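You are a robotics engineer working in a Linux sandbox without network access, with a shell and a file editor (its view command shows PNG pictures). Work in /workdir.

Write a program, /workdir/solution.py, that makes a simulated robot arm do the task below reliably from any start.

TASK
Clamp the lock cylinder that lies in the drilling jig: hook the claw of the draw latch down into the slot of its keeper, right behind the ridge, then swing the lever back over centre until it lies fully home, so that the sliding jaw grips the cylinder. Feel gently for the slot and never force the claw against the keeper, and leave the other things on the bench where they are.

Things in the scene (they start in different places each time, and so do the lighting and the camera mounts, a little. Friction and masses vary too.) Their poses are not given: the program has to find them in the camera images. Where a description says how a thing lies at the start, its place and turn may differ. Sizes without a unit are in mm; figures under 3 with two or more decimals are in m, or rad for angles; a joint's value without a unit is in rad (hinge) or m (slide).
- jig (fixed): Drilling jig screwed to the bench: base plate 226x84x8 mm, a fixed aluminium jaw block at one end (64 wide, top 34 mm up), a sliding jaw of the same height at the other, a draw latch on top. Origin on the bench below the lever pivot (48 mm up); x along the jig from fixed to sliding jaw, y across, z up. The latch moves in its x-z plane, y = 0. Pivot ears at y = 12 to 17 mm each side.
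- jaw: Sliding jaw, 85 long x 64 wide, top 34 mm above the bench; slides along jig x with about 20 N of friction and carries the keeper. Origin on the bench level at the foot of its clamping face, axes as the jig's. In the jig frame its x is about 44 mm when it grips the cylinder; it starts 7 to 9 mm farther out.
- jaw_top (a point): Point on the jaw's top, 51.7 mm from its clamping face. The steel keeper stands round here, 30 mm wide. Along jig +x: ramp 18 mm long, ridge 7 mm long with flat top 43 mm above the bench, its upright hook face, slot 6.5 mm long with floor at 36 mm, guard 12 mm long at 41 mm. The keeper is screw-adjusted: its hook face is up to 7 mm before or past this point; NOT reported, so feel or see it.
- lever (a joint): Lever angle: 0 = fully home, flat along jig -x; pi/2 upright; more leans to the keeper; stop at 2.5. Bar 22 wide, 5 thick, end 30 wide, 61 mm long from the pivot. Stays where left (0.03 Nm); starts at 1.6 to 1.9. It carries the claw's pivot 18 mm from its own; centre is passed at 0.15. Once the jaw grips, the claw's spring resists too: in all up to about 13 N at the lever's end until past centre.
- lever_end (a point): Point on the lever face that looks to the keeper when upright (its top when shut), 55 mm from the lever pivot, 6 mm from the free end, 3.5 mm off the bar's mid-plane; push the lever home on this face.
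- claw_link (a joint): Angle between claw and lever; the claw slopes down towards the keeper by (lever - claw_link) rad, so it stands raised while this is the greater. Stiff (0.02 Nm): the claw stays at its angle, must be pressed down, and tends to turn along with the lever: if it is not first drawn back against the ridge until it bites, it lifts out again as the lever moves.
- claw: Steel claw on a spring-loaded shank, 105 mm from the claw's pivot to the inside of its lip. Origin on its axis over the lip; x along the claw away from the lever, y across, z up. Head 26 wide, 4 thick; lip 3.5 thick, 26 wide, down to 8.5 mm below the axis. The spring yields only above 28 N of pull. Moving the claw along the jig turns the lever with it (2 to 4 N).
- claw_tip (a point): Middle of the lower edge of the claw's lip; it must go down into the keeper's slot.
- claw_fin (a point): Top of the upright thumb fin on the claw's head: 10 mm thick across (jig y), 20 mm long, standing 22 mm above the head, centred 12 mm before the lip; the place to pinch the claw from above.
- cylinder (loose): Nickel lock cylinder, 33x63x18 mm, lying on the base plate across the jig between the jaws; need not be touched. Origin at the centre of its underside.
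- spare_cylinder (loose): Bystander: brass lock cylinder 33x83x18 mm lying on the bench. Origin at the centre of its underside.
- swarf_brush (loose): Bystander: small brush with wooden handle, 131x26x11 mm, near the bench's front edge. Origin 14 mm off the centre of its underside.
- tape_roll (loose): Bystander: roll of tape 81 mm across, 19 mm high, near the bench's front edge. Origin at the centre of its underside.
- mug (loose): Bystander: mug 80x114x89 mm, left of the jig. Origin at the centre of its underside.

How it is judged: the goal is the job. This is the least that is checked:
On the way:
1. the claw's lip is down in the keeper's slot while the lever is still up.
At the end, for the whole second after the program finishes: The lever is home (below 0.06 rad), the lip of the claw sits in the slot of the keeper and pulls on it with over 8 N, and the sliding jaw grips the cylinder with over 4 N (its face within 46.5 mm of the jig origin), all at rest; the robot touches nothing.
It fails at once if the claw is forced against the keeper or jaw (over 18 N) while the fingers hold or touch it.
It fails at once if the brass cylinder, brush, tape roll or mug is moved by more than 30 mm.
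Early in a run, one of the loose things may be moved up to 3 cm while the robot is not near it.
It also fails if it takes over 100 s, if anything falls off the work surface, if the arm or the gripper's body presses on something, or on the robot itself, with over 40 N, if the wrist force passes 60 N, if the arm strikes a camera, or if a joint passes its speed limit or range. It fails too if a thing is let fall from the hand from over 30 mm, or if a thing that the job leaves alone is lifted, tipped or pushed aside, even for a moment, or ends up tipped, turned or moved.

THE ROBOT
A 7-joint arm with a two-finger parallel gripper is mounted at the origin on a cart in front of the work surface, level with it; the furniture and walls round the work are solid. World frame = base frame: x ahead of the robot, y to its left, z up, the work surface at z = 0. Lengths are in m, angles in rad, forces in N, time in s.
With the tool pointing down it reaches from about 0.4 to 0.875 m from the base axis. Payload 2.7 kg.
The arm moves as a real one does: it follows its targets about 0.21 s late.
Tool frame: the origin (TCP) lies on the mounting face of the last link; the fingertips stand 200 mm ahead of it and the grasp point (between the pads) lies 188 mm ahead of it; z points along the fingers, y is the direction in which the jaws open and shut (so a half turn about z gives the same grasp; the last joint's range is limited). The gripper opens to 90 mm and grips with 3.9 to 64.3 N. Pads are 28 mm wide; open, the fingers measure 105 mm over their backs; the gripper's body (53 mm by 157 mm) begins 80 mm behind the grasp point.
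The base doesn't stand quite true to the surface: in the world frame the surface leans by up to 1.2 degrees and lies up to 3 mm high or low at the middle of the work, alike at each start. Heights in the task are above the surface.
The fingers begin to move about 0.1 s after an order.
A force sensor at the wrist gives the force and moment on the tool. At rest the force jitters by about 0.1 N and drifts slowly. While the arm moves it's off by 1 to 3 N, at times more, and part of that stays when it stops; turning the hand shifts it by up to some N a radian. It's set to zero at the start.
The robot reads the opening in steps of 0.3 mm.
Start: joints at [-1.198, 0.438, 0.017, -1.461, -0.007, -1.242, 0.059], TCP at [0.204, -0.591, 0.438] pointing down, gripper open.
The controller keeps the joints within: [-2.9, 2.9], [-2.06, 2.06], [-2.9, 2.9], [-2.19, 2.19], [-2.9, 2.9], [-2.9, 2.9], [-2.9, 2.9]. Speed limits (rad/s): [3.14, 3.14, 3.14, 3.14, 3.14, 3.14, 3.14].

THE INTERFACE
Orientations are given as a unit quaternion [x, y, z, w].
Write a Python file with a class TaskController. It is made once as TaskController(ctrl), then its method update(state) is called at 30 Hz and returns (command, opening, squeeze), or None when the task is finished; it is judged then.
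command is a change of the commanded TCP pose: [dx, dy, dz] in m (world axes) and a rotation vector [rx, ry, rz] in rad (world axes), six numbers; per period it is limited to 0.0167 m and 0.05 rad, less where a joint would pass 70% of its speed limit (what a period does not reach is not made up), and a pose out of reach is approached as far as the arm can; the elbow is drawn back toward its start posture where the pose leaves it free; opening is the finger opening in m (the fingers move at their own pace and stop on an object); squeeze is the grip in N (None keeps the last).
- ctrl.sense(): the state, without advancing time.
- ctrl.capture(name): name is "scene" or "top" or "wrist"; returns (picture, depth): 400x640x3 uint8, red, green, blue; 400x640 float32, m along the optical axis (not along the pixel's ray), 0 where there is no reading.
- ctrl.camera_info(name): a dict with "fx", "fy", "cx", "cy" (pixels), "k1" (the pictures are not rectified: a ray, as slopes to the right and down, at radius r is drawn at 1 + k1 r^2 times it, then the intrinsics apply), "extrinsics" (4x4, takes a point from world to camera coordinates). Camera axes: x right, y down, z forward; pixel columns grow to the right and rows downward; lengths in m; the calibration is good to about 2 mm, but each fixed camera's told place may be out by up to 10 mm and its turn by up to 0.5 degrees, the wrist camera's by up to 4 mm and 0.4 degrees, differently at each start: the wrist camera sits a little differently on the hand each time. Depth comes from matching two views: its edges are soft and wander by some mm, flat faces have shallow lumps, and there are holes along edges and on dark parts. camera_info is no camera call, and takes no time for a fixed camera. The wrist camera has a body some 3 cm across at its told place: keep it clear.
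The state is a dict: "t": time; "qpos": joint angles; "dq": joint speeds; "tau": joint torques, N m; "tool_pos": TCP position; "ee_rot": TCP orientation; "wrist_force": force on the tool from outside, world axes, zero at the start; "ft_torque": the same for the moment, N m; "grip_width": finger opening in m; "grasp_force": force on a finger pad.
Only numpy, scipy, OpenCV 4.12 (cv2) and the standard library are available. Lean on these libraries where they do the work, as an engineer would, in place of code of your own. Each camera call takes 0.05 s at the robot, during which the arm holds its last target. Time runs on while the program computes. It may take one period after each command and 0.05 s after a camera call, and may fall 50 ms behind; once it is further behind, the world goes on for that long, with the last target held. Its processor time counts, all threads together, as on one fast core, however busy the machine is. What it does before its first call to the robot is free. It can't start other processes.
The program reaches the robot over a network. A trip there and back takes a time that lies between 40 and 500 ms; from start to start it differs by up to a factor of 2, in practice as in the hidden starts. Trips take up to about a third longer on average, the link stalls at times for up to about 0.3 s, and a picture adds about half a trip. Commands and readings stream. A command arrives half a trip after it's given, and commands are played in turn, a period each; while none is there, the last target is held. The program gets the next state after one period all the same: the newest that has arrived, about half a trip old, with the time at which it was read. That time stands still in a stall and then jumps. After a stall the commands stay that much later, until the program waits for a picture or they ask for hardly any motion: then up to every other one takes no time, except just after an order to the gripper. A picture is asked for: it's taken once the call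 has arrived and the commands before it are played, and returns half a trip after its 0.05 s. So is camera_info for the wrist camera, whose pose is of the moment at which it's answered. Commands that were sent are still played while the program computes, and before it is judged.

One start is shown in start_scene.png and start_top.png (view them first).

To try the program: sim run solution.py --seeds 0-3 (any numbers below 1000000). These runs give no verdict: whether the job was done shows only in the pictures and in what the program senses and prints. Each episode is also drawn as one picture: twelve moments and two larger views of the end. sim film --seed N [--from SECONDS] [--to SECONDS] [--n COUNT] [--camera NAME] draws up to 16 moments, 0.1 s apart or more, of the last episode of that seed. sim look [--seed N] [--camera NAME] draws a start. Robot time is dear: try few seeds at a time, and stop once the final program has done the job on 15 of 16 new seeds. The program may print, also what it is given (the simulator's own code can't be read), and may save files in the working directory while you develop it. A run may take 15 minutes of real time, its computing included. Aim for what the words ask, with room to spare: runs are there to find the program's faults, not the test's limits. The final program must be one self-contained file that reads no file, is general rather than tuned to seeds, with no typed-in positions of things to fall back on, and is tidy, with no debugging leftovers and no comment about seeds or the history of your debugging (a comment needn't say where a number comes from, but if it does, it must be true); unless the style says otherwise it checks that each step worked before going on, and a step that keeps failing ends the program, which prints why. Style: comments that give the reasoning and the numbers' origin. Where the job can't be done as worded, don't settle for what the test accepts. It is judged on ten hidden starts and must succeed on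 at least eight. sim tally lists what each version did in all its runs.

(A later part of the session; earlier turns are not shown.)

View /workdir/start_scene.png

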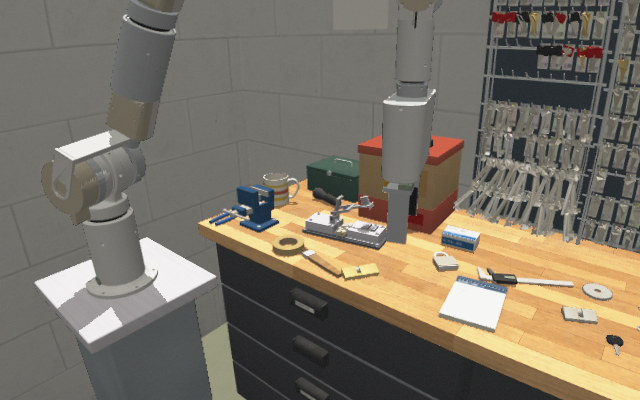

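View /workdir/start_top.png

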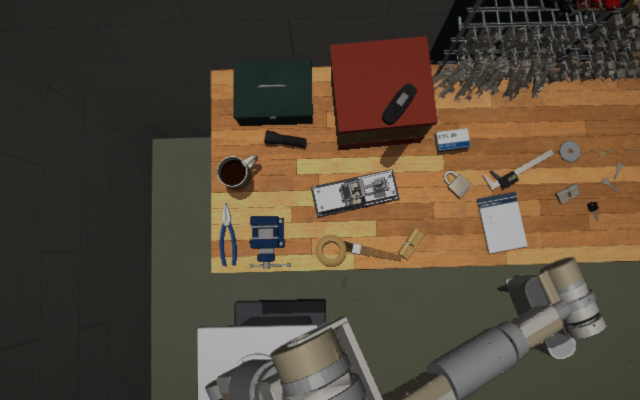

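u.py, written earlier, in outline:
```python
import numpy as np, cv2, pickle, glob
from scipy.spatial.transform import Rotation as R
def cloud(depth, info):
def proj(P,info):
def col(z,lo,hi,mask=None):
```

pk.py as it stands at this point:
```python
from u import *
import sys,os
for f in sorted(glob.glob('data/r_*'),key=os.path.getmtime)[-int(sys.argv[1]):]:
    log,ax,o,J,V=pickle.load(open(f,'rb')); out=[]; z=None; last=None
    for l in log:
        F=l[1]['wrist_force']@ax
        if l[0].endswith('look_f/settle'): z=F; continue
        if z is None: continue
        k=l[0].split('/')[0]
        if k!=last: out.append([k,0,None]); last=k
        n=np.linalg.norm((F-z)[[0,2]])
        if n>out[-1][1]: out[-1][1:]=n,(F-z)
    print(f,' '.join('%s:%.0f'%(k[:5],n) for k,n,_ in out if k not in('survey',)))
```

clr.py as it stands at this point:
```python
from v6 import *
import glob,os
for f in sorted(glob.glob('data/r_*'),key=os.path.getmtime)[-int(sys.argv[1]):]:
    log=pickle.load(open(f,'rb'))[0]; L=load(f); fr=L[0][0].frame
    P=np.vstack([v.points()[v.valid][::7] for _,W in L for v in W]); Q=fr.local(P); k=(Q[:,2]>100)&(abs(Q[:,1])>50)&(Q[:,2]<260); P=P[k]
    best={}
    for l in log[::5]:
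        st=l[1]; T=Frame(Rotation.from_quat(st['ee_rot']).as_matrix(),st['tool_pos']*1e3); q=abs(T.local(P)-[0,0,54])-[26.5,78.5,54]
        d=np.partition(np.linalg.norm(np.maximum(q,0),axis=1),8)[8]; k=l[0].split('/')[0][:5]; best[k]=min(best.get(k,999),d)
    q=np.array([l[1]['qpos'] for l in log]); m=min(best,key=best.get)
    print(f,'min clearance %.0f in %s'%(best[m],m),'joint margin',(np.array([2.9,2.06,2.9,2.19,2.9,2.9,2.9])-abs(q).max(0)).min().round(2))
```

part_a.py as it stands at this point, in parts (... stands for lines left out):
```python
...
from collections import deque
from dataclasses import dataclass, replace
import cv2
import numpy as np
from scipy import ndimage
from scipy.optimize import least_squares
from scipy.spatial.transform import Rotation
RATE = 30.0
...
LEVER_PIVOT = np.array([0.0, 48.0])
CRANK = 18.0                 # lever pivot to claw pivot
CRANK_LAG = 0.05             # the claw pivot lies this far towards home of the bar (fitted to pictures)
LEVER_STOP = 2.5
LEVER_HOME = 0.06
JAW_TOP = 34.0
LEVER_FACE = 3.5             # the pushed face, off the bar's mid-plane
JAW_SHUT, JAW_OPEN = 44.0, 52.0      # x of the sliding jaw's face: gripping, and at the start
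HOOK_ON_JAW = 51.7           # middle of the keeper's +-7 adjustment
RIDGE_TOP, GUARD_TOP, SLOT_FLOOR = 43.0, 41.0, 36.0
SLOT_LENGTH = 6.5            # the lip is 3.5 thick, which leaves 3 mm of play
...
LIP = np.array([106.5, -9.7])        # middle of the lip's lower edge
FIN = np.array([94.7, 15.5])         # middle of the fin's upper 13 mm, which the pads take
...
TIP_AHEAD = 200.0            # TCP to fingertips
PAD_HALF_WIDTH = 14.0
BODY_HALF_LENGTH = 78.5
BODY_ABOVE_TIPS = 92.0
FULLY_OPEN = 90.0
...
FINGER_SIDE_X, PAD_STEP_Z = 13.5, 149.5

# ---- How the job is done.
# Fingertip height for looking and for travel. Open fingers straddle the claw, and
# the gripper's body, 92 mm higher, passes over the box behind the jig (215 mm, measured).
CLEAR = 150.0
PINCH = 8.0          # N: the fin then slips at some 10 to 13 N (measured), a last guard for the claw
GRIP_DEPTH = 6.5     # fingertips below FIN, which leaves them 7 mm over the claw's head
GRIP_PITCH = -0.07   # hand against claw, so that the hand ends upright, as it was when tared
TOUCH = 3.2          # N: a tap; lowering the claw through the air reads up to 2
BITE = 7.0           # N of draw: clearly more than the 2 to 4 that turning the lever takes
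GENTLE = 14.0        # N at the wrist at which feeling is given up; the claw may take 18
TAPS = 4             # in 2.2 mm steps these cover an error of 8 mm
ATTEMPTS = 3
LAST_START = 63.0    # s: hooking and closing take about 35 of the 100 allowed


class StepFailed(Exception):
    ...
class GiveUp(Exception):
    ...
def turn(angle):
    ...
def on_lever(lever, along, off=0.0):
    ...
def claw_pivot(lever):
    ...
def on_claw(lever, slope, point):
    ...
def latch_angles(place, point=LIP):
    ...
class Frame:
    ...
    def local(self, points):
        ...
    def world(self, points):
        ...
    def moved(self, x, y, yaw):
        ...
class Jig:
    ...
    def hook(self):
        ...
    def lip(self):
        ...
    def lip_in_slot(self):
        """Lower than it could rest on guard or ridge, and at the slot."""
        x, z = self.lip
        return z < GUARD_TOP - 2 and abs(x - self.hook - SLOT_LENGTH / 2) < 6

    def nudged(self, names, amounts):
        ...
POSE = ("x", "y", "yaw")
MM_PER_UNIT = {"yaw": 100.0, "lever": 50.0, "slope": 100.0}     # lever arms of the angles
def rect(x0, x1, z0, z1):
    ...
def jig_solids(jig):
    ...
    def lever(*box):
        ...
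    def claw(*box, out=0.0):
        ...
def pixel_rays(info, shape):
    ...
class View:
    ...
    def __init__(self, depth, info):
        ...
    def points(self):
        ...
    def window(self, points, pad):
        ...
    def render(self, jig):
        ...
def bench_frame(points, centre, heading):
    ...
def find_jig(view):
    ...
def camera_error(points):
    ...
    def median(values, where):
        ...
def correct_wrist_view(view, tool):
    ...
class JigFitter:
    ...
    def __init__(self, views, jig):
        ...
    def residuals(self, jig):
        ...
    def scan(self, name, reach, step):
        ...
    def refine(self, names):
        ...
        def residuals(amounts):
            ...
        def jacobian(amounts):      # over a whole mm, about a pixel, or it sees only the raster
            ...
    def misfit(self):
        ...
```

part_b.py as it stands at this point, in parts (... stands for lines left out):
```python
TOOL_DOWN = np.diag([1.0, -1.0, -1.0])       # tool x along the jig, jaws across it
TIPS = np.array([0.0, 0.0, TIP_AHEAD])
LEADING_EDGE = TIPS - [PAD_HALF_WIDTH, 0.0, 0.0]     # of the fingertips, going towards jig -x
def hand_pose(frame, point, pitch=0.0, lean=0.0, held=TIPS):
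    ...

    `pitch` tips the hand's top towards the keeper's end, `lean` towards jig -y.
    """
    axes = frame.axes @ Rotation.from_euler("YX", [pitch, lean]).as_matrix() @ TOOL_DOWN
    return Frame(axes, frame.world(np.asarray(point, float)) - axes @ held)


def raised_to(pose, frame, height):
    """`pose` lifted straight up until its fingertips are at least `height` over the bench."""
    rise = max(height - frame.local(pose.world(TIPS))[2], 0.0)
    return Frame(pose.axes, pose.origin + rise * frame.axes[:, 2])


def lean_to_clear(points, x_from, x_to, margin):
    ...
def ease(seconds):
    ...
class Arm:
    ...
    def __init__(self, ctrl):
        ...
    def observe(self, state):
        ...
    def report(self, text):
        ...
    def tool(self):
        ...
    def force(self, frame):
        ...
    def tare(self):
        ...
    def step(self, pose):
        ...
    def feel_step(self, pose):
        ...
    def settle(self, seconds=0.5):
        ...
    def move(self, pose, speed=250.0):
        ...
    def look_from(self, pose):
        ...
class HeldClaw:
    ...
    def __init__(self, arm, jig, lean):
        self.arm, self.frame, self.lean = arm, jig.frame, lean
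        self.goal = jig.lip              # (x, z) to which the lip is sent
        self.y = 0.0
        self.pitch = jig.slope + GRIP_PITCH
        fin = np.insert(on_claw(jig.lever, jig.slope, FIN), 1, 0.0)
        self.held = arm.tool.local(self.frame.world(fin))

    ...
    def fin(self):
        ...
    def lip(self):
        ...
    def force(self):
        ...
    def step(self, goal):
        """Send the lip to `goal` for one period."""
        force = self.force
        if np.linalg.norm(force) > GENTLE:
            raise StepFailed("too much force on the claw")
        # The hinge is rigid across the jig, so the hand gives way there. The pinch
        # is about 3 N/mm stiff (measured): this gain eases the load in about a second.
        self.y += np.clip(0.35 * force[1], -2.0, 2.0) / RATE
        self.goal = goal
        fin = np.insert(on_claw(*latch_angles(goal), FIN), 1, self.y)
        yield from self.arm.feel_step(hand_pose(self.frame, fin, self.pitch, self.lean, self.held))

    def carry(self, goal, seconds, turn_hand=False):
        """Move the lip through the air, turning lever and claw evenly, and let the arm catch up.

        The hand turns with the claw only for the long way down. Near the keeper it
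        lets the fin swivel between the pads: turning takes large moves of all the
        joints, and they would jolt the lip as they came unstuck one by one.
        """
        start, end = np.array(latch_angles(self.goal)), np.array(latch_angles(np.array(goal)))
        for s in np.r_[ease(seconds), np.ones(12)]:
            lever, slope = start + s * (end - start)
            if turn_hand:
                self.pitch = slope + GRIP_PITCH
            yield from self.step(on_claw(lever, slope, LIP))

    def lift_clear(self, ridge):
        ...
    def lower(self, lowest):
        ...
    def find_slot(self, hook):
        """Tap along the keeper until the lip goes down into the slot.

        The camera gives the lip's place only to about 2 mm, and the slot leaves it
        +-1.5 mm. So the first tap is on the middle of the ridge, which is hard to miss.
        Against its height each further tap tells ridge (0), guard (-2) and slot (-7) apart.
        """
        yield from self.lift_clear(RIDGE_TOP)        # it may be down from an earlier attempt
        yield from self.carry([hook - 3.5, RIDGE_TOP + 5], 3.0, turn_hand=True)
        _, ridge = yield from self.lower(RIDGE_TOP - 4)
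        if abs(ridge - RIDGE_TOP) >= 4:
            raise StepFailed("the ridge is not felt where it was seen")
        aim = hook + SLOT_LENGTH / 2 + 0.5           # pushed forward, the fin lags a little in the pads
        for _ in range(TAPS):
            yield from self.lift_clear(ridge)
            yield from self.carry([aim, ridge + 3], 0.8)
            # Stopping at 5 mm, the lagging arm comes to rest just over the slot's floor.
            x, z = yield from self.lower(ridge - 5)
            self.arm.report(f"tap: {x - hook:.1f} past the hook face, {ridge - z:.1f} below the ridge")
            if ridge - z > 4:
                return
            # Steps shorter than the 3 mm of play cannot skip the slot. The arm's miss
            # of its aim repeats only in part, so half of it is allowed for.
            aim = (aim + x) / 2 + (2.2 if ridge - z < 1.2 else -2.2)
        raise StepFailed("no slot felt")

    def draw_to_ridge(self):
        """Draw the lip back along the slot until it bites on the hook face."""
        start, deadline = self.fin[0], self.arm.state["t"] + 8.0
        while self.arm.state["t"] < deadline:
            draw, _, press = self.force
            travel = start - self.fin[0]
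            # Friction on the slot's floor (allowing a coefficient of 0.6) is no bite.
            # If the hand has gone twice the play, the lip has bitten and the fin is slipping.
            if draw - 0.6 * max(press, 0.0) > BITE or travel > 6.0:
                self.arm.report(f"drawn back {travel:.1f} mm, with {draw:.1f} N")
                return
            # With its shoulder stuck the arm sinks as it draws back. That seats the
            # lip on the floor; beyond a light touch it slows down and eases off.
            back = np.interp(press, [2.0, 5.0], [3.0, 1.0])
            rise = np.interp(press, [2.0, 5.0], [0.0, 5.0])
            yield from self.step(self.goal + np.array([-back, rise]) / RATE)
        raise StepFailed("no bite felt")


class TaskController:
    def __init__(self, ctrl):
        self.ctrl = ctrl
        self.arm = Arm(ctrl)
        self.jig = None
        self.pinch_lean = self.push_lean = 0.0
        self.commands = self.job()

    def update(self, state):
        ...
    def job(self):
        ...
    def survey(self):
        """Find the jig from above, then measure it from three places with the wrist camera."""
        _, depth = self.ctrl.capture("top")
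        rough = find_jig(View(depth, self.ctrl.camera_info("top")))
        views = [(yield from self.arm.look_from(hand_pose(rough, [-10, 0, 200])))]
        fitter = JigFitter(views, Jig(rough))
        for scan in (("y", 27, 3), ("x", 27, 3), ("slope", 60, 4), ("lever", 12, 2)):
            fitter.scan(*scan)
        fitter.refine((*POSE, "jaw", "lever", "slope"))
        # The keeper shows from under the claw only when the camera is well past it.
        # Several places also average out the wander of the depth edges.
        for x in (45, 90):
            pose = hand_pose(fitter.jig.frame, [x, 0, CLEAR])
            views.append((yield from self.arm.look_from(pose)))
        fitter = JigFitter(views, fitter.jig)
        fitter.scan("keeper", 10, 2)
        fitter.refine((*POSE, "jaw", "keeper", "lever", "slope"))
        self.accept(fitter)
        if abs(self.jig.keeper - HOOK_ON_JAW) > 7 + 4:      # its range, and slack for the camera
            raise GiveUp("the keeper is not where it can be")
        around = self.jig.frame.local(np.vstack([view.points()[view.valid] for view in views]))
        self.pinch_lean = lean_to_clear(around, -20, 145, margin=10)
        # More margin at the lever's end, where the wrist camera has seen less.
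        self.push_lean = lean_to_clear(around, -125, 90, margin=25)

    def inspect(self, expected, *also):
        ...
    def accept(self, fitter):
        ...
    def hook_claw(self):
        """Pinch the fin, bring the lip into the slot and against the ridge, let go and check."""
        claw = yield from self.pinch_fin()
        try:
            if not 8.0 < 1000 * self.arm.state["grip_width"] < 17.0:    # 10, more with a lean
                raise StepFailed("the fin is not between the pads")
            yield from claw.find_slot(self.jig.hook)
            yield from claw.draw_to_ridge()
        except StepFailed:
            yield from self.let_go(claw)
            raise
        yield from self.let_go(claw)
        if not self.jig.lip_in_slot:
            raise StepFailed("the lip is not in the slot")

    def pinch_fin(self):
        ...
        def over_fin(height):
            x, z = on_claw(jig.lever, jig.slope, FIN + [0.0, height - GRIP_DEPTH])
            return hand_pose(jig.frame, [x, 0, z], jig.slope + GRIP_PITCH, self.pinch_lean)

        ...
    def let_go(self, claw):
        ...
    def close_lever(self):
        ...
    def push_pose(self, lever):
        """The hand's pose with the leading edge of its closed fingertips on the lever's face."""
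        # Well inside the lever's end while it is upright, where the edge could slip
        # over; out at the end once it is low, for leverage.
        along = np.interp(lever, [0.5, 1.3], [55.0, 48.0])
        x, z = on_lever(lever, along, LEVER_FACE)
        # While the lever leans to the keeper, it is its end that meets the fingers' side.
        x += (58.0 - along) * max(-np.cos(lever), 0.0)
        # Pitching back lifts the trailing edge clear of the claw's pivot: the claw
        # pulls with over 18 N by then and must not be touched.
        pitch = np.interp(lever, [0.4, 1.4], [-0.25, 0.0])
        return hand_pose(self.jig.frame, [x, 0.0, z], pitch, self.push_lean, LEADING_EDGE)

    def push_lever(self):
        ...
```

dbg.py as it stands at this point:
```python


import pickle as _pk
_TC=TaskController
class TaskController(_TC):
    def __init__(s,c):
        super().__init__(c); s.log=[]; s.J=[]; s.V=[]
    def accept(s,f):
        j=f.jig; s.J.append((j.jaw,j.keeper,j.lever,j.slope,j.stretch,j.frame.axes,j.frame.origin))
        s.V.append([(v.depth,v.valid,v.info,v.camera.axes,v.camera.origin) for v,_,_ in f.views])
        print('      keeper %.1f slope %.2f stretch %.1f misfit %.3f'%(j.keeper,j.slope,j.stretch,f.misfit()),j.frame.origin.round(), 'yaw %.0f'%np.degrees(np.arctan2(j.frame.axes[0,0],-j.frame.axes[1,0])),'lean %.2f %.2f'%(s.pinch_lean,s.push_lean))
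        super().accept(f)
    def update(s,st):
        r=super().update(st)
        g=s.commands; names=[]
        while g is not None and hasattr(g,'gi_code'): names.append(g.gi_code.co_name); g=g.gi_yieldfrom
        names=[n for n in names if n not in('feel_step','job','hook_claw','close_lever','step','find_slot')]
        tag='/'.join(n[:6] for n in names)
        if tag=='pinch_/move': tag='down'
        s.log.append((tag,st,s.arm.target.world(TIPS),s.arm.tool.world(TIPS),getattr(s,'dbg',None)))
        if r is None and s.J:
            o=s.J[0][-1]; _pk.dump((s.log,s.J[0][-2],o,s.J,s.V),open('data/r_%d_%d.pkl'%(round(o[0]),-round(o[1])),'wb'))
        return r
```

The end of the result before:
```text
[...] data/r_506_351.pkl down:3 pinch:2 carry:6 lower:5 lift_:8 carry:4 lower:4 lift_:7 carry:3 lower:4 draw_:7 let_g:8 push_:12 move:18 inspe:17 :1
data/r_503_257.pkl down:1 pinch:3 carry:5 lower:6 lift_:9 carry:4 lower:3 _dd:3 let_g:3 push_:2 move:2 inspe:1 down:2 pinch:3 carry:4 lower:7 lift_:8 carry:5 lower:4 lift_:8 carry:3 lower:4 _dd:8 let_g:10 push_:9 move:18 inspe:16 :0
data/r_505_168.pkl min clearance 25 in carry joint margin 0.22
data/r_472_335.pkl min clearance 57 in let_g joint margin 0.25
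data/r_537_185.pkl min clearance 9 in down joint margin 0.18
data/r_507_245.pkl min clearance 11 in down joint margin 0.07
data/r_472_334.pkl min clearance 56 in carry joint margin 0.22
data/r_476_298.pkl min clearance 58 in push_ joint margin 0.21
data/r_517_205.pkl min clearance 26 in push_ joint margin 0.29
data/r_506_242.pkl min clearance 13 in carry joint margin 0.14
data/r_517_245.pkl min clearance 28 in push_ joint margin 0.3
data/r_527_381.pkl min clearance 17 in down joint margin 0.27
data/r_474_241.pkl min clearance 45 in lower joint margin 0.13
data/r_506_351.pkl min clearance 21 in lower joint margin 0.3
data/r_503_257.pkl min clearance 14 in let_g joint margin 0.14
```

```bash
cd /workdir; python3 - <<'E'
from u import *
np.set_printoptions(precision=2,suppress=True,linewidth=200)
for f in ('507_245','474_241','506_242','503_257','517_245'):
    log=pickle.load(open('data/r_%s.pkl'%f,'rb'))[0]
    q=np.array([l[1]['qpos'] for l in log]); m=np.array([2.9,2.06,2.9,2.19,2.9,2.9,2.9])-abs(q); i=m.min(1).argmin(); print(f,log[i][0],log[i][1]['t'],q[i],m.min(0))
E
python3 pl.py data/r_474_241.pkl 27 39; cp a.png b.png;  python3 pl.py data/r_474_241.pkl 52 61
```

View /workdir/b.png

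View /workdir/a.png

```text
507_245 move 36.7917 [-0.07  0.42 -0.24 -2.12 -0.02 -0.31  0.99] [1.7  1.48 2.63 0.07 2.67 1.66 1.89]
474_241 push_l 71.15 [ 0.    0.45 -0.24 -2.06 -0.22 -0.55  1.36] [1.7  1.47 2.65 0.13 2.67 1.66 1.54]
506_242 inspec/move 39.0917 [ 0.02  0.47 -0.28 -2.05 -0.17 -0.45  1.29] [1.7  1.46 2.46 0.14 2.29 1.66 1.29]
503_257 push_l 68.7667 [-0.03  0.46 -0.26 -2.05 -0.16 -0.45  1.2 ] [1.7  1.46 2.53 0.14 2.44 1.66 1.56]
517_245 inspec/move 37.05 [ 0.01  0.55 -0.22 -1.89 -0.25 -0.66  1.87] [1.7  1.49 2.68 0.3  2.57 1.66 1.02]
```

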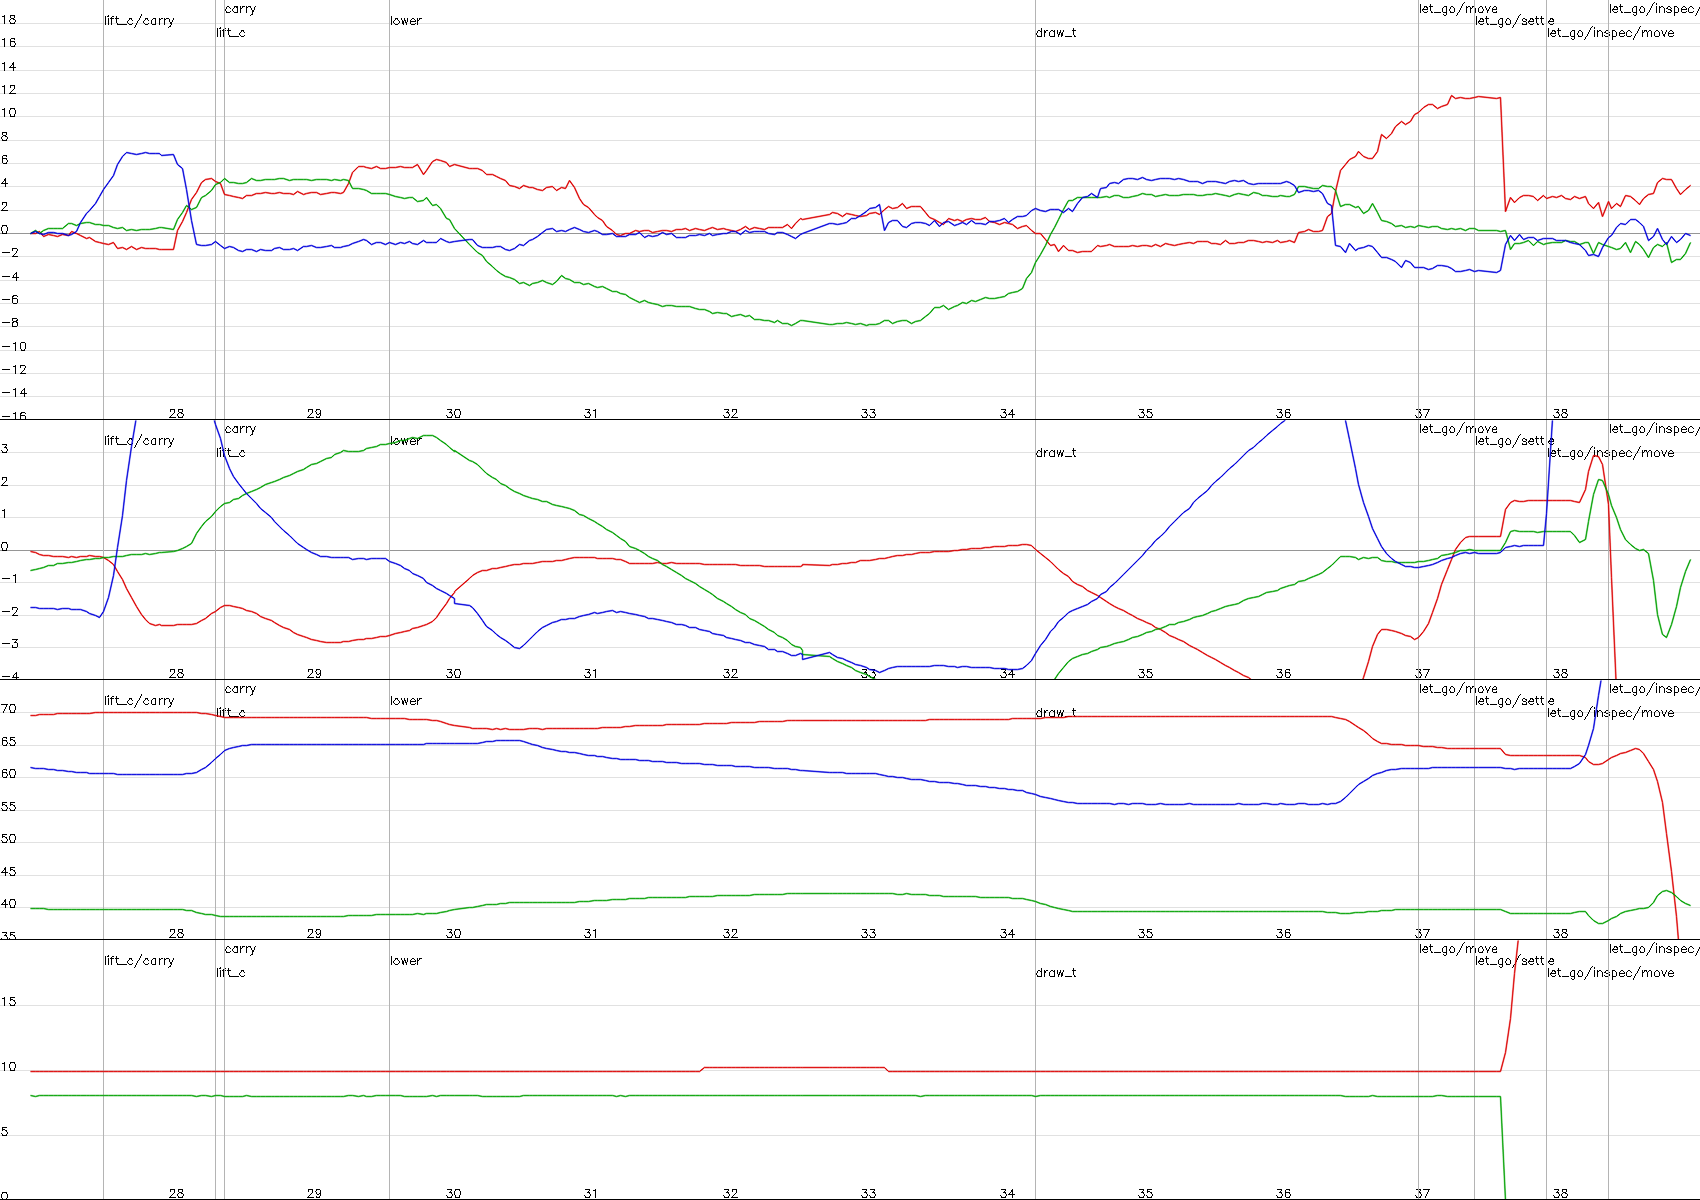

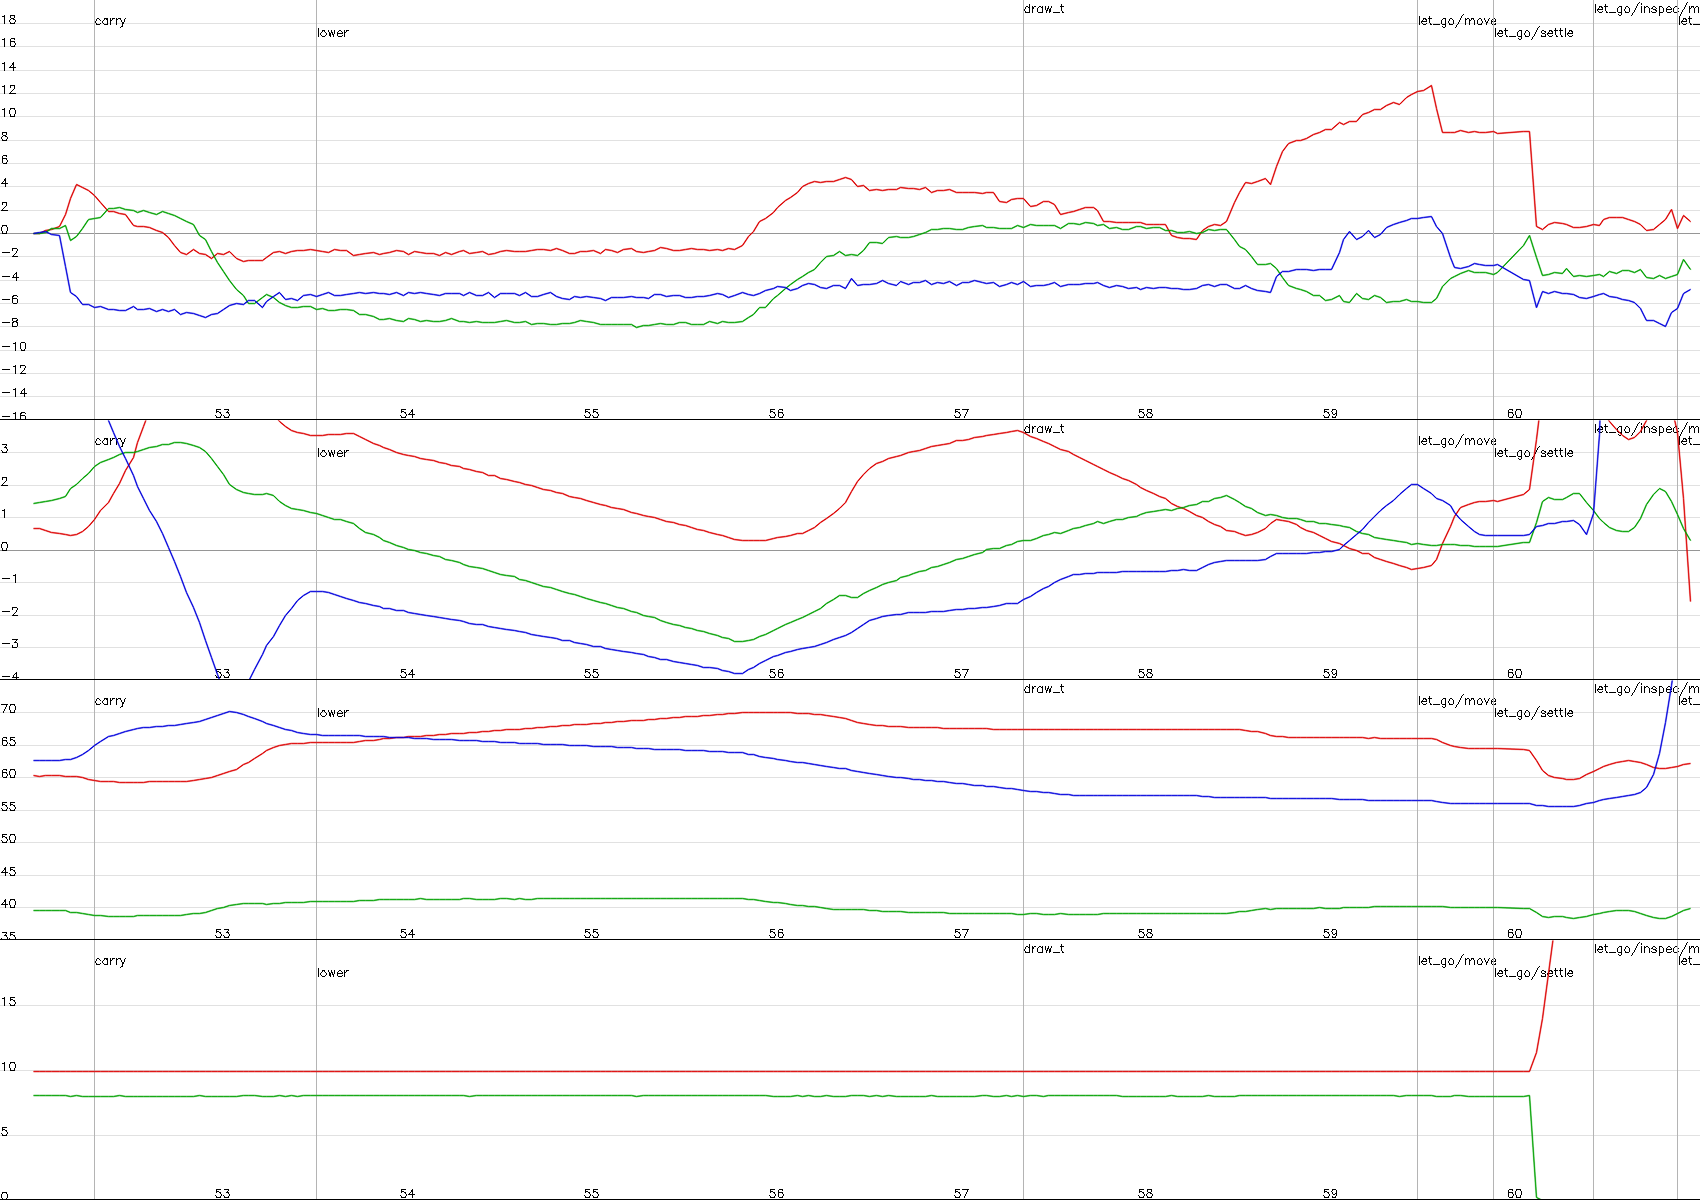

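```bash
cd /workdir; cat > kin.py <<'E'
from u import *
from scipy.optimize import least_squares
import os
exec(open('part_a.py').read()+open('part_b.py').read())
P=[];Z=[];Q=[];O=[]
for f in glob.glob('data/r_*'):
    log,ax,o,J,V=pickle.load(open(f,'rb')); O.append([*o[:2],np.degrees(np.arctan2(ax[0,0],-ax[1,0])),*(o+32*ax[:,0])[:2]])
    for l in log[::20]: P.append(l[1]['tool_pos']);Z.append(R.from_quat(l[1]['ee_rot']).as_matrix()[:,2]);Q.append(l[1]['qpos'][3])
P,Z,Q,O=map(np.array,(P,Z,Q,O)); print(O.min(0),O.max(0))
def q4(p,P,Z): return -np.arccos(np.clip((((P-p[0]*Z-[0,0,p[1]])**2).sum(-1)-p[2])/p[3],-1,1))
r=least_squares(lambda p:q4(p,P,Z)-Q,[.2,.3,.4,.4]); print(r.x,abs(r.fun).max())
for cx in (455,480,515):
  for cy in (-195,-250):
    for yaw in (0,20):
        a=np.radians(yaw); ex=np.array([np.sin(a),-np.cos(a),0]); fr=Frame(np.c_[ex,np.cross([0,0,1],ex),[0,0,1]],np.array([cx,cy,0])-32*ex)
        lean=.2 if cx>500 and yaw else 0
        out=[]
        for pose in (hand_pose(fr,[80,0,125],-.62,lean),hand_pose(fr,[80,0,125],-.4,lean),hand_pose(fr,[-55,0,50],-.25,0,LEADING_EDGE),hand_pose(fr,[-55,0,50],-.25,lean,LEADING_EDGE),hand_pose(fr,[0,0,95],0,lean,LEADING_EDGE)):
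            out.append(q4(r.x,pose.origin/1e3,pose.axes[:,2]))
        print(cx,cy,yaw,np.round(out,2))
E
python3 kin.py
```

```text
[ 462.35332004 -381.48540948  -19.06912497  464.08604789 -412.53466025] [ 536.64824564 -167.98614652   17.598017    530.48596936 -199.9857467 ]
[0.1306298  0.2624041  0.43867221 0.44667289] 0.02692557675467455
455 -195 0 [-2.06 -2.01 -2.08 -2.08 -1.97]
455 -195 20 [-2.17 -2.07 -2.2  -2.2  -1.98]
455 -250 0 [-2.04 -1.97 -2.06 -2.06 -1.92]
455 -250 20 [-2.15 -2.03 -2.18 -2.18 -1.93]
480 -195 0 [-2.01 -1.95 -2.02 -2.02 -1.91]
480 -195 20 [-2.12 -2.01 -2.14 -2.14 -1.93]
480 -250 0 [-1.98 -1.92 -2.   -2.   -1.86]
480 -250 20 [-2.09 -1.98 -2.12 -2.12 -1.87]
515 -195 0 [-1.92 -1.87 -1.94 -1.94 -1.83]
515 -195 20 [-2.17 -2.06 -2.06 -2.2  -1.97]
515 -250 0 [-1.9  -1.84 -1.92 -1.92 -1.78]
515 -250 20 [-2.13 -2.01 -2.04 -2.17 -1.91]
```

```bash
cd /workdir; python3 - <<'E'
def rep(s,a,b):
    assert s.count(a)==1,a
    return s.replace(a,b)
a=open('part_a.py').read()
a=rep(a,"BITE = 7.0 ","BITE = 6.5 ")
a=rep(a,"z < GUARD_TOP - 2","z < GUARD_TOP - 1.5")
a=rep(a,"GRIP_PITCH = -0.07   # hand against claw, so that the hand ends upright, as it was when tared\n","")
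open('part_a.py','w').write(a)
b=open('part_b.py').read()
b=rep(b,'''def raised_to(''','''def grip_pitch(slope):
    """The hand's pitch for holding the fin of a claw at this slope.

    The hand is upright, as it was when tared, once the lip is just over the keeper
    (slope 0.07). Pitched back further than 0.45, it could bring the elbow to its limit.
    """
    return max(slope - 0.07, -0.45)


def raised_to(''')
b=rep(b,"self.pitch = jig.slope + GRIP_PITCH","self.pitch = grip_pitch(jig.slope)")
b=rep(b,"self.pitch = slope + GRIP_PITCH","self.pitch = grip_pitch(slope)")
b=rep(b,"jig.slope + GRIP_PITCH, self.pinch_lean","grip_pitch(jig.slope), self.pinch_lean")
i=b.index("        force = self.force\n        if np.linalg"); j=b.index("        self.goal = goal\n")
b=b[:i]+'''        along, across, up = self.force
        if np.hypot(along, up) > GENTLE:
            raise StepFailed("too much force on the claw")
        # The hinge is rigid across the jig, so the hand must stay on the fin's plane.
        # The side force over the pinch's stiffness (3.5 N/mm, measured) tells where that
        # is; unlike summing the force, this does not wind up while the joints stick.
        plane = self.frame.local(self.arm.tool.world(self.held))[1] + across / 3.5
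        self.y += (plane - self.y) / (0.7 * RATE)        # smoothed over 0.7 s
'''+b[j:]
b=rep(b,'''            if ridge - z > 4:
                return
''','''            if ridge - z > 4:
                return ridge
''')
b=rep(b,"Tap along the keeper until the lip goes down into the slot.","Tap along the keeper until the lip is in the slot; returns the ridge's felt height.")
b=rep(b,"def draw_to_ridge(self):","def draw_to_ridge(self, ridge):")
b=rep(b,"(allowing a coefficient of 0.6)","(its coefficient measured at about 0.45)")
b=rep(b,"draw - 0.6 * max","draw - 0.45 * max")
i=b.index("            # With its shoulder stuck"); j=b.index('        raise StepFailed("no bite felt")')
b=b[:i]+'''            # With its shoulder stuck the arm sinks as it draws back. That seats the
            # lip on the floor; beyond a light touch it slows down and eases off, but
            # not so far that the lip would jump out when the shoulder comes free.
            x = self.goal[0] - np.interp(press, [3.0, 6.0], [3.0, 1.5]) / RATE
            z = self.goal[1] + np.interp(press, [2.0, 5.0], [0.0, 5.0]) / RATE
            yield from self.step(np.array([x, min(z, ridge - 5)]))
'''+b[j:]
b=rep(b,'''            yield from claw.find_slot(self.jig.hook)
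            yield from claw.draw_to_ridge()''','''            ridge = yield from claw.find_slot(self.jig.hook)
            yield from claw.draw_to_ridge(ridge)''')
b=rep(b,"        self.pinch_lean = self.push_lean = 0.0\n","        self.pinch_lean = self.upright_lean = self.home_lean = 0.0\n")
b=rep(b,'''        # More margin at the lever's end, where the wrist camera has seen less.
        self.push_lean = lean_to_clear(around, -125, 90, margin=25)''','''        self.upright_lean = lean_to_clear(around, -55, 90, margin=15)
        # More margin at the lever's home, where the wrist camera has seen less.
        self.home_lean = lean_to_clear(around, -115, -10, margin=25)''')
b=rep(b,'''        pitch = np.interp(lever, [0.4, 1.4], [-0.25, 0.0])
        return hand_pose(self.jig.frame, [x, 0.0, z], pitch, self.push_lean, LEADING_EDGE)''','''        pitch = np.interp(lever, [0.4, 1.4], [-0.18, 0.0])
        lean = np.interp(lever, [0.4, 1.4], [self.home_lean, self.upright_lean])
        return hand_pose(self.jig.frame, [x, 0.0, z], pitch, lean, LEADING_EDGE)''')
b=rep(b,"self.pinch_lean = lean_to_clear(around, -20, 145, margin=10)","self.pinch_lean = lean_to_clear(around, -20, 145, margin=12)")
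open('part_b.py','w').write(b)
E
sed -i "s/'lean %.2f %.2f'%(s.pinch_lean,s.push_lean)/'lean %.2f %.2f %.2f'%(s.pinch_lean,s.upright_lean,s.home_lean)/" dbg.py
cat part_a.py part_b.py dbg.py > e.py; sim run e.py --seeds 4,10,12,15; python3 pk.py 4; python3 clr.py 4; python3 pl.py $(ls -t data/r_474*|head -1) 10 40
```

View /workdir/a.png

```text
seed 4: ran (43.33 s, 2.62 s of it while the program computed)
  peaks (forces smoothed over 0.04 s; joint_speed as a share of its limit): {'wrist_N': 18.09, 'joint_speed': 0.39}
  printed:
          keeper 54.6 slope -0.30 stretch 0.0 misfit 0.046 [ 507. -245.    1.] yaw 18 lean 0.00 0.00 0.00
      7.6 s  seen: lever 1.82 rad, jaw at 53.6, lip -0.0 past the hook face and 88.3 high
     23.4 s  tap: 4.9 past the hook face, 5.1 below the ridge
     27.1 s  drawn back 2.9 mm, with 7.9 N
          keeper 54.6 slope 0.18 stretch 0.0 misfit 0.022 [ 507. -245.    1.] yaw 18 lean 0.19 0.08 0.00
     30.0 s  seen: lever 1.98 rad, jaw at 53.6, lip 1.3 past the hook face and 36.7 high
          keeper 54.6 slope 0.01 stretch 12.4 misfit 0.020 [ 507. -245.    0.] yaw 18 lean 0.19 0.08 0.00
     41.5 s  seen: lever -0.02 rad, jaw at 45.0, lip 1.4 past the hook face and 35.9 high
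     41.5 s  clamped
seed 10: ran (41.67 s, 2.48 s of it while the program computed)
  peaks (forces smoothed over 0.04 s; joint_speed as a share of its limit): {'wrist_N': 16.19, 'joint_speed': 0.39}
  printed:
          keeper 49.7 slope -0.52 stretch 0.0 misfit 0.047 [ 527. -381.    2.] yaw -14 lean 0.00 0.00 0.00
      7.4 s  seen: lever 1.76 rad, jaw at 54.2, lip -4.1 past the hook face and 110.2 high
     23.9 s  tap: 4.5 past the hook face, 5.0 below the ridge
     26.0 s  drawn back 2.4 mm, with 7.3 N
          keeper 49.7 slope 0.19 stretch 0.0 misfit 0.035 [ 527. -381.    3.] yaw -14 lean 0.00 0.00 0.30
     29.1 s  seen: lever 1.82 rad, jaw at 54.2, lip 2.4 past the hook face and 35.8 high
          keeper 49.7 slope 0.02 stretch 8.3 misfit 0.028 [ 527. -381.    2.] yaw -14 lean 0.00 0.00 0.30
     39.8 s  seen: lever -0.02 rad, jaw at 45.6, lip 1.3 past the hook face and 34.6 high
     39.8 s  clamped
seed 12: ran (41.28 s, 2.55 s of it while the program computed)
  peaks (forces smoothed over 0.04 s; joint_speed as a share of its limit): {'wrist_N': 18.05, 'joint_speed': 0.25}
  printed:
          keeper 49.7 slope -0.11 stretch 0.0 misfit 0.032 [ 474. -241.    1.] yaw 11 lean 0.00 0.00 0.00
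      7.1 s  seen: lever 1.89 rad, jaw at 54.0, lip 8.1 past the hook face and 67.2 high
     23.6 s  tap: 4.2 past the hook face, 5.1 below the ridge
     25.4 s  drawn back 1.5 mm, with 7.7 N
          keeper 49.7 slope 0.19 stretch 0.0 misfit 0.015 [ 474. -241.    2.] yaw 11 lean 0.00 0.00 0.00
     28.4 s  seen: lever 1.81 rad, jaw at 54.0, lip 2.7 past the hook face and 36.5 high
          keeper 49.7 slope 0.00 stretch 8.9 misfit 0.013 [ 474. -241.    1.] yaw 11 lean 0.00 0.00 0.00
     39.3 s  seen: lever -0.05 rad, jaw at 45.2, lip 2.5 past the hook face and 35.9 high
     39.3 s  clamped
seed 15: ran (41.75 s, 2.63 s of it while the program computed)
  peaks (forces smoothed over 0.04 s; joint_speed as a share of its limit): {'wrist_N': 17.42, 'joint_speed': 0.34}
  printed:
          keeper 51.2 slope -0.55 stretch 0.0 misfit 0.038 [ 495. -235.    2.] yaw 20 lean 0.00 0.00 0.00
      7.5 s  seen: lever 1.65 rad, jaw at 52.2, lip -7.1 past the hook face and 113.3 high
     23.8 s  tap: 4.7 past the hook face, 5.1 below the ridge
     25.7 s  drawn back 1.2 mm, with 7.5 N
          keeper 51.2 slope 0.21 stretch 0.0 misfit 0.017 [ 495. -235.    2.] yaw 20 lean 0.12 0.00 0.00
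     28.9 s  seen: lever 1.80 rad, jaw at 52.2, lip 1.9 past the hook face and 34.4 high
          keeper 51.2 slope 0.01 stretch 8.9 misfit 0.015 [ 495. -235.    2.] yaw 20 lean 0.12 0.00 0.00
     39.9 s  seen: lever -0.02 rad, jaw at 44.7, lip 1.4 past the hook face and 35.4 high
     39.9 s  clamped
seed 4 drawn, picture: /workdir/pics/film_29_4.png
seed 10 drawn, picture: /workdir/pics/film_29_10.png
seed 12 drawn, picture: /workdir/pics/film_29_12.png
seed 15 drawn, picture: /workdir/pics/film_29_15.png
4 run
data/r_474_241.pkl down:2 pinch:1 carry:4 lower:6 lift_:9 carry:5 lower:3 draw_:9 let_g:11 push_:11 move:18 inspe:17 :0
data/r_527_381.pkl down:2 pinch:1 carry:5 lower:4 lift_:7 carry:4 lower:3 draw_:9 let_g:9 push_:10 move:16 inspe:15 :0
data/r_507_245.pkl down:1 pinch:5 carry:5 lower:6 lift_:8 carry:4 lower:3 draw_:9 let_g:9 push_:13 move:18 inspe:18 :0
data/r_495_235.pkl down:2 pinch:1 carry:4 lower:6 lift_:9 carry:4 lower:3 draw_:9 let_g:8 push_:10 move:18 inspe:17 :0
data/r_474_241.pkl min clearance 46 in down joint margin 0.15
data/r_527_381.pkl min clearance 20 in push_ joint margin 0.27
data/r_507_245.pkl min clearance 13 in down joint margin 0.21
data/r_495_235.pkl min clearance 19 in let_g joint margin 0.17
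```

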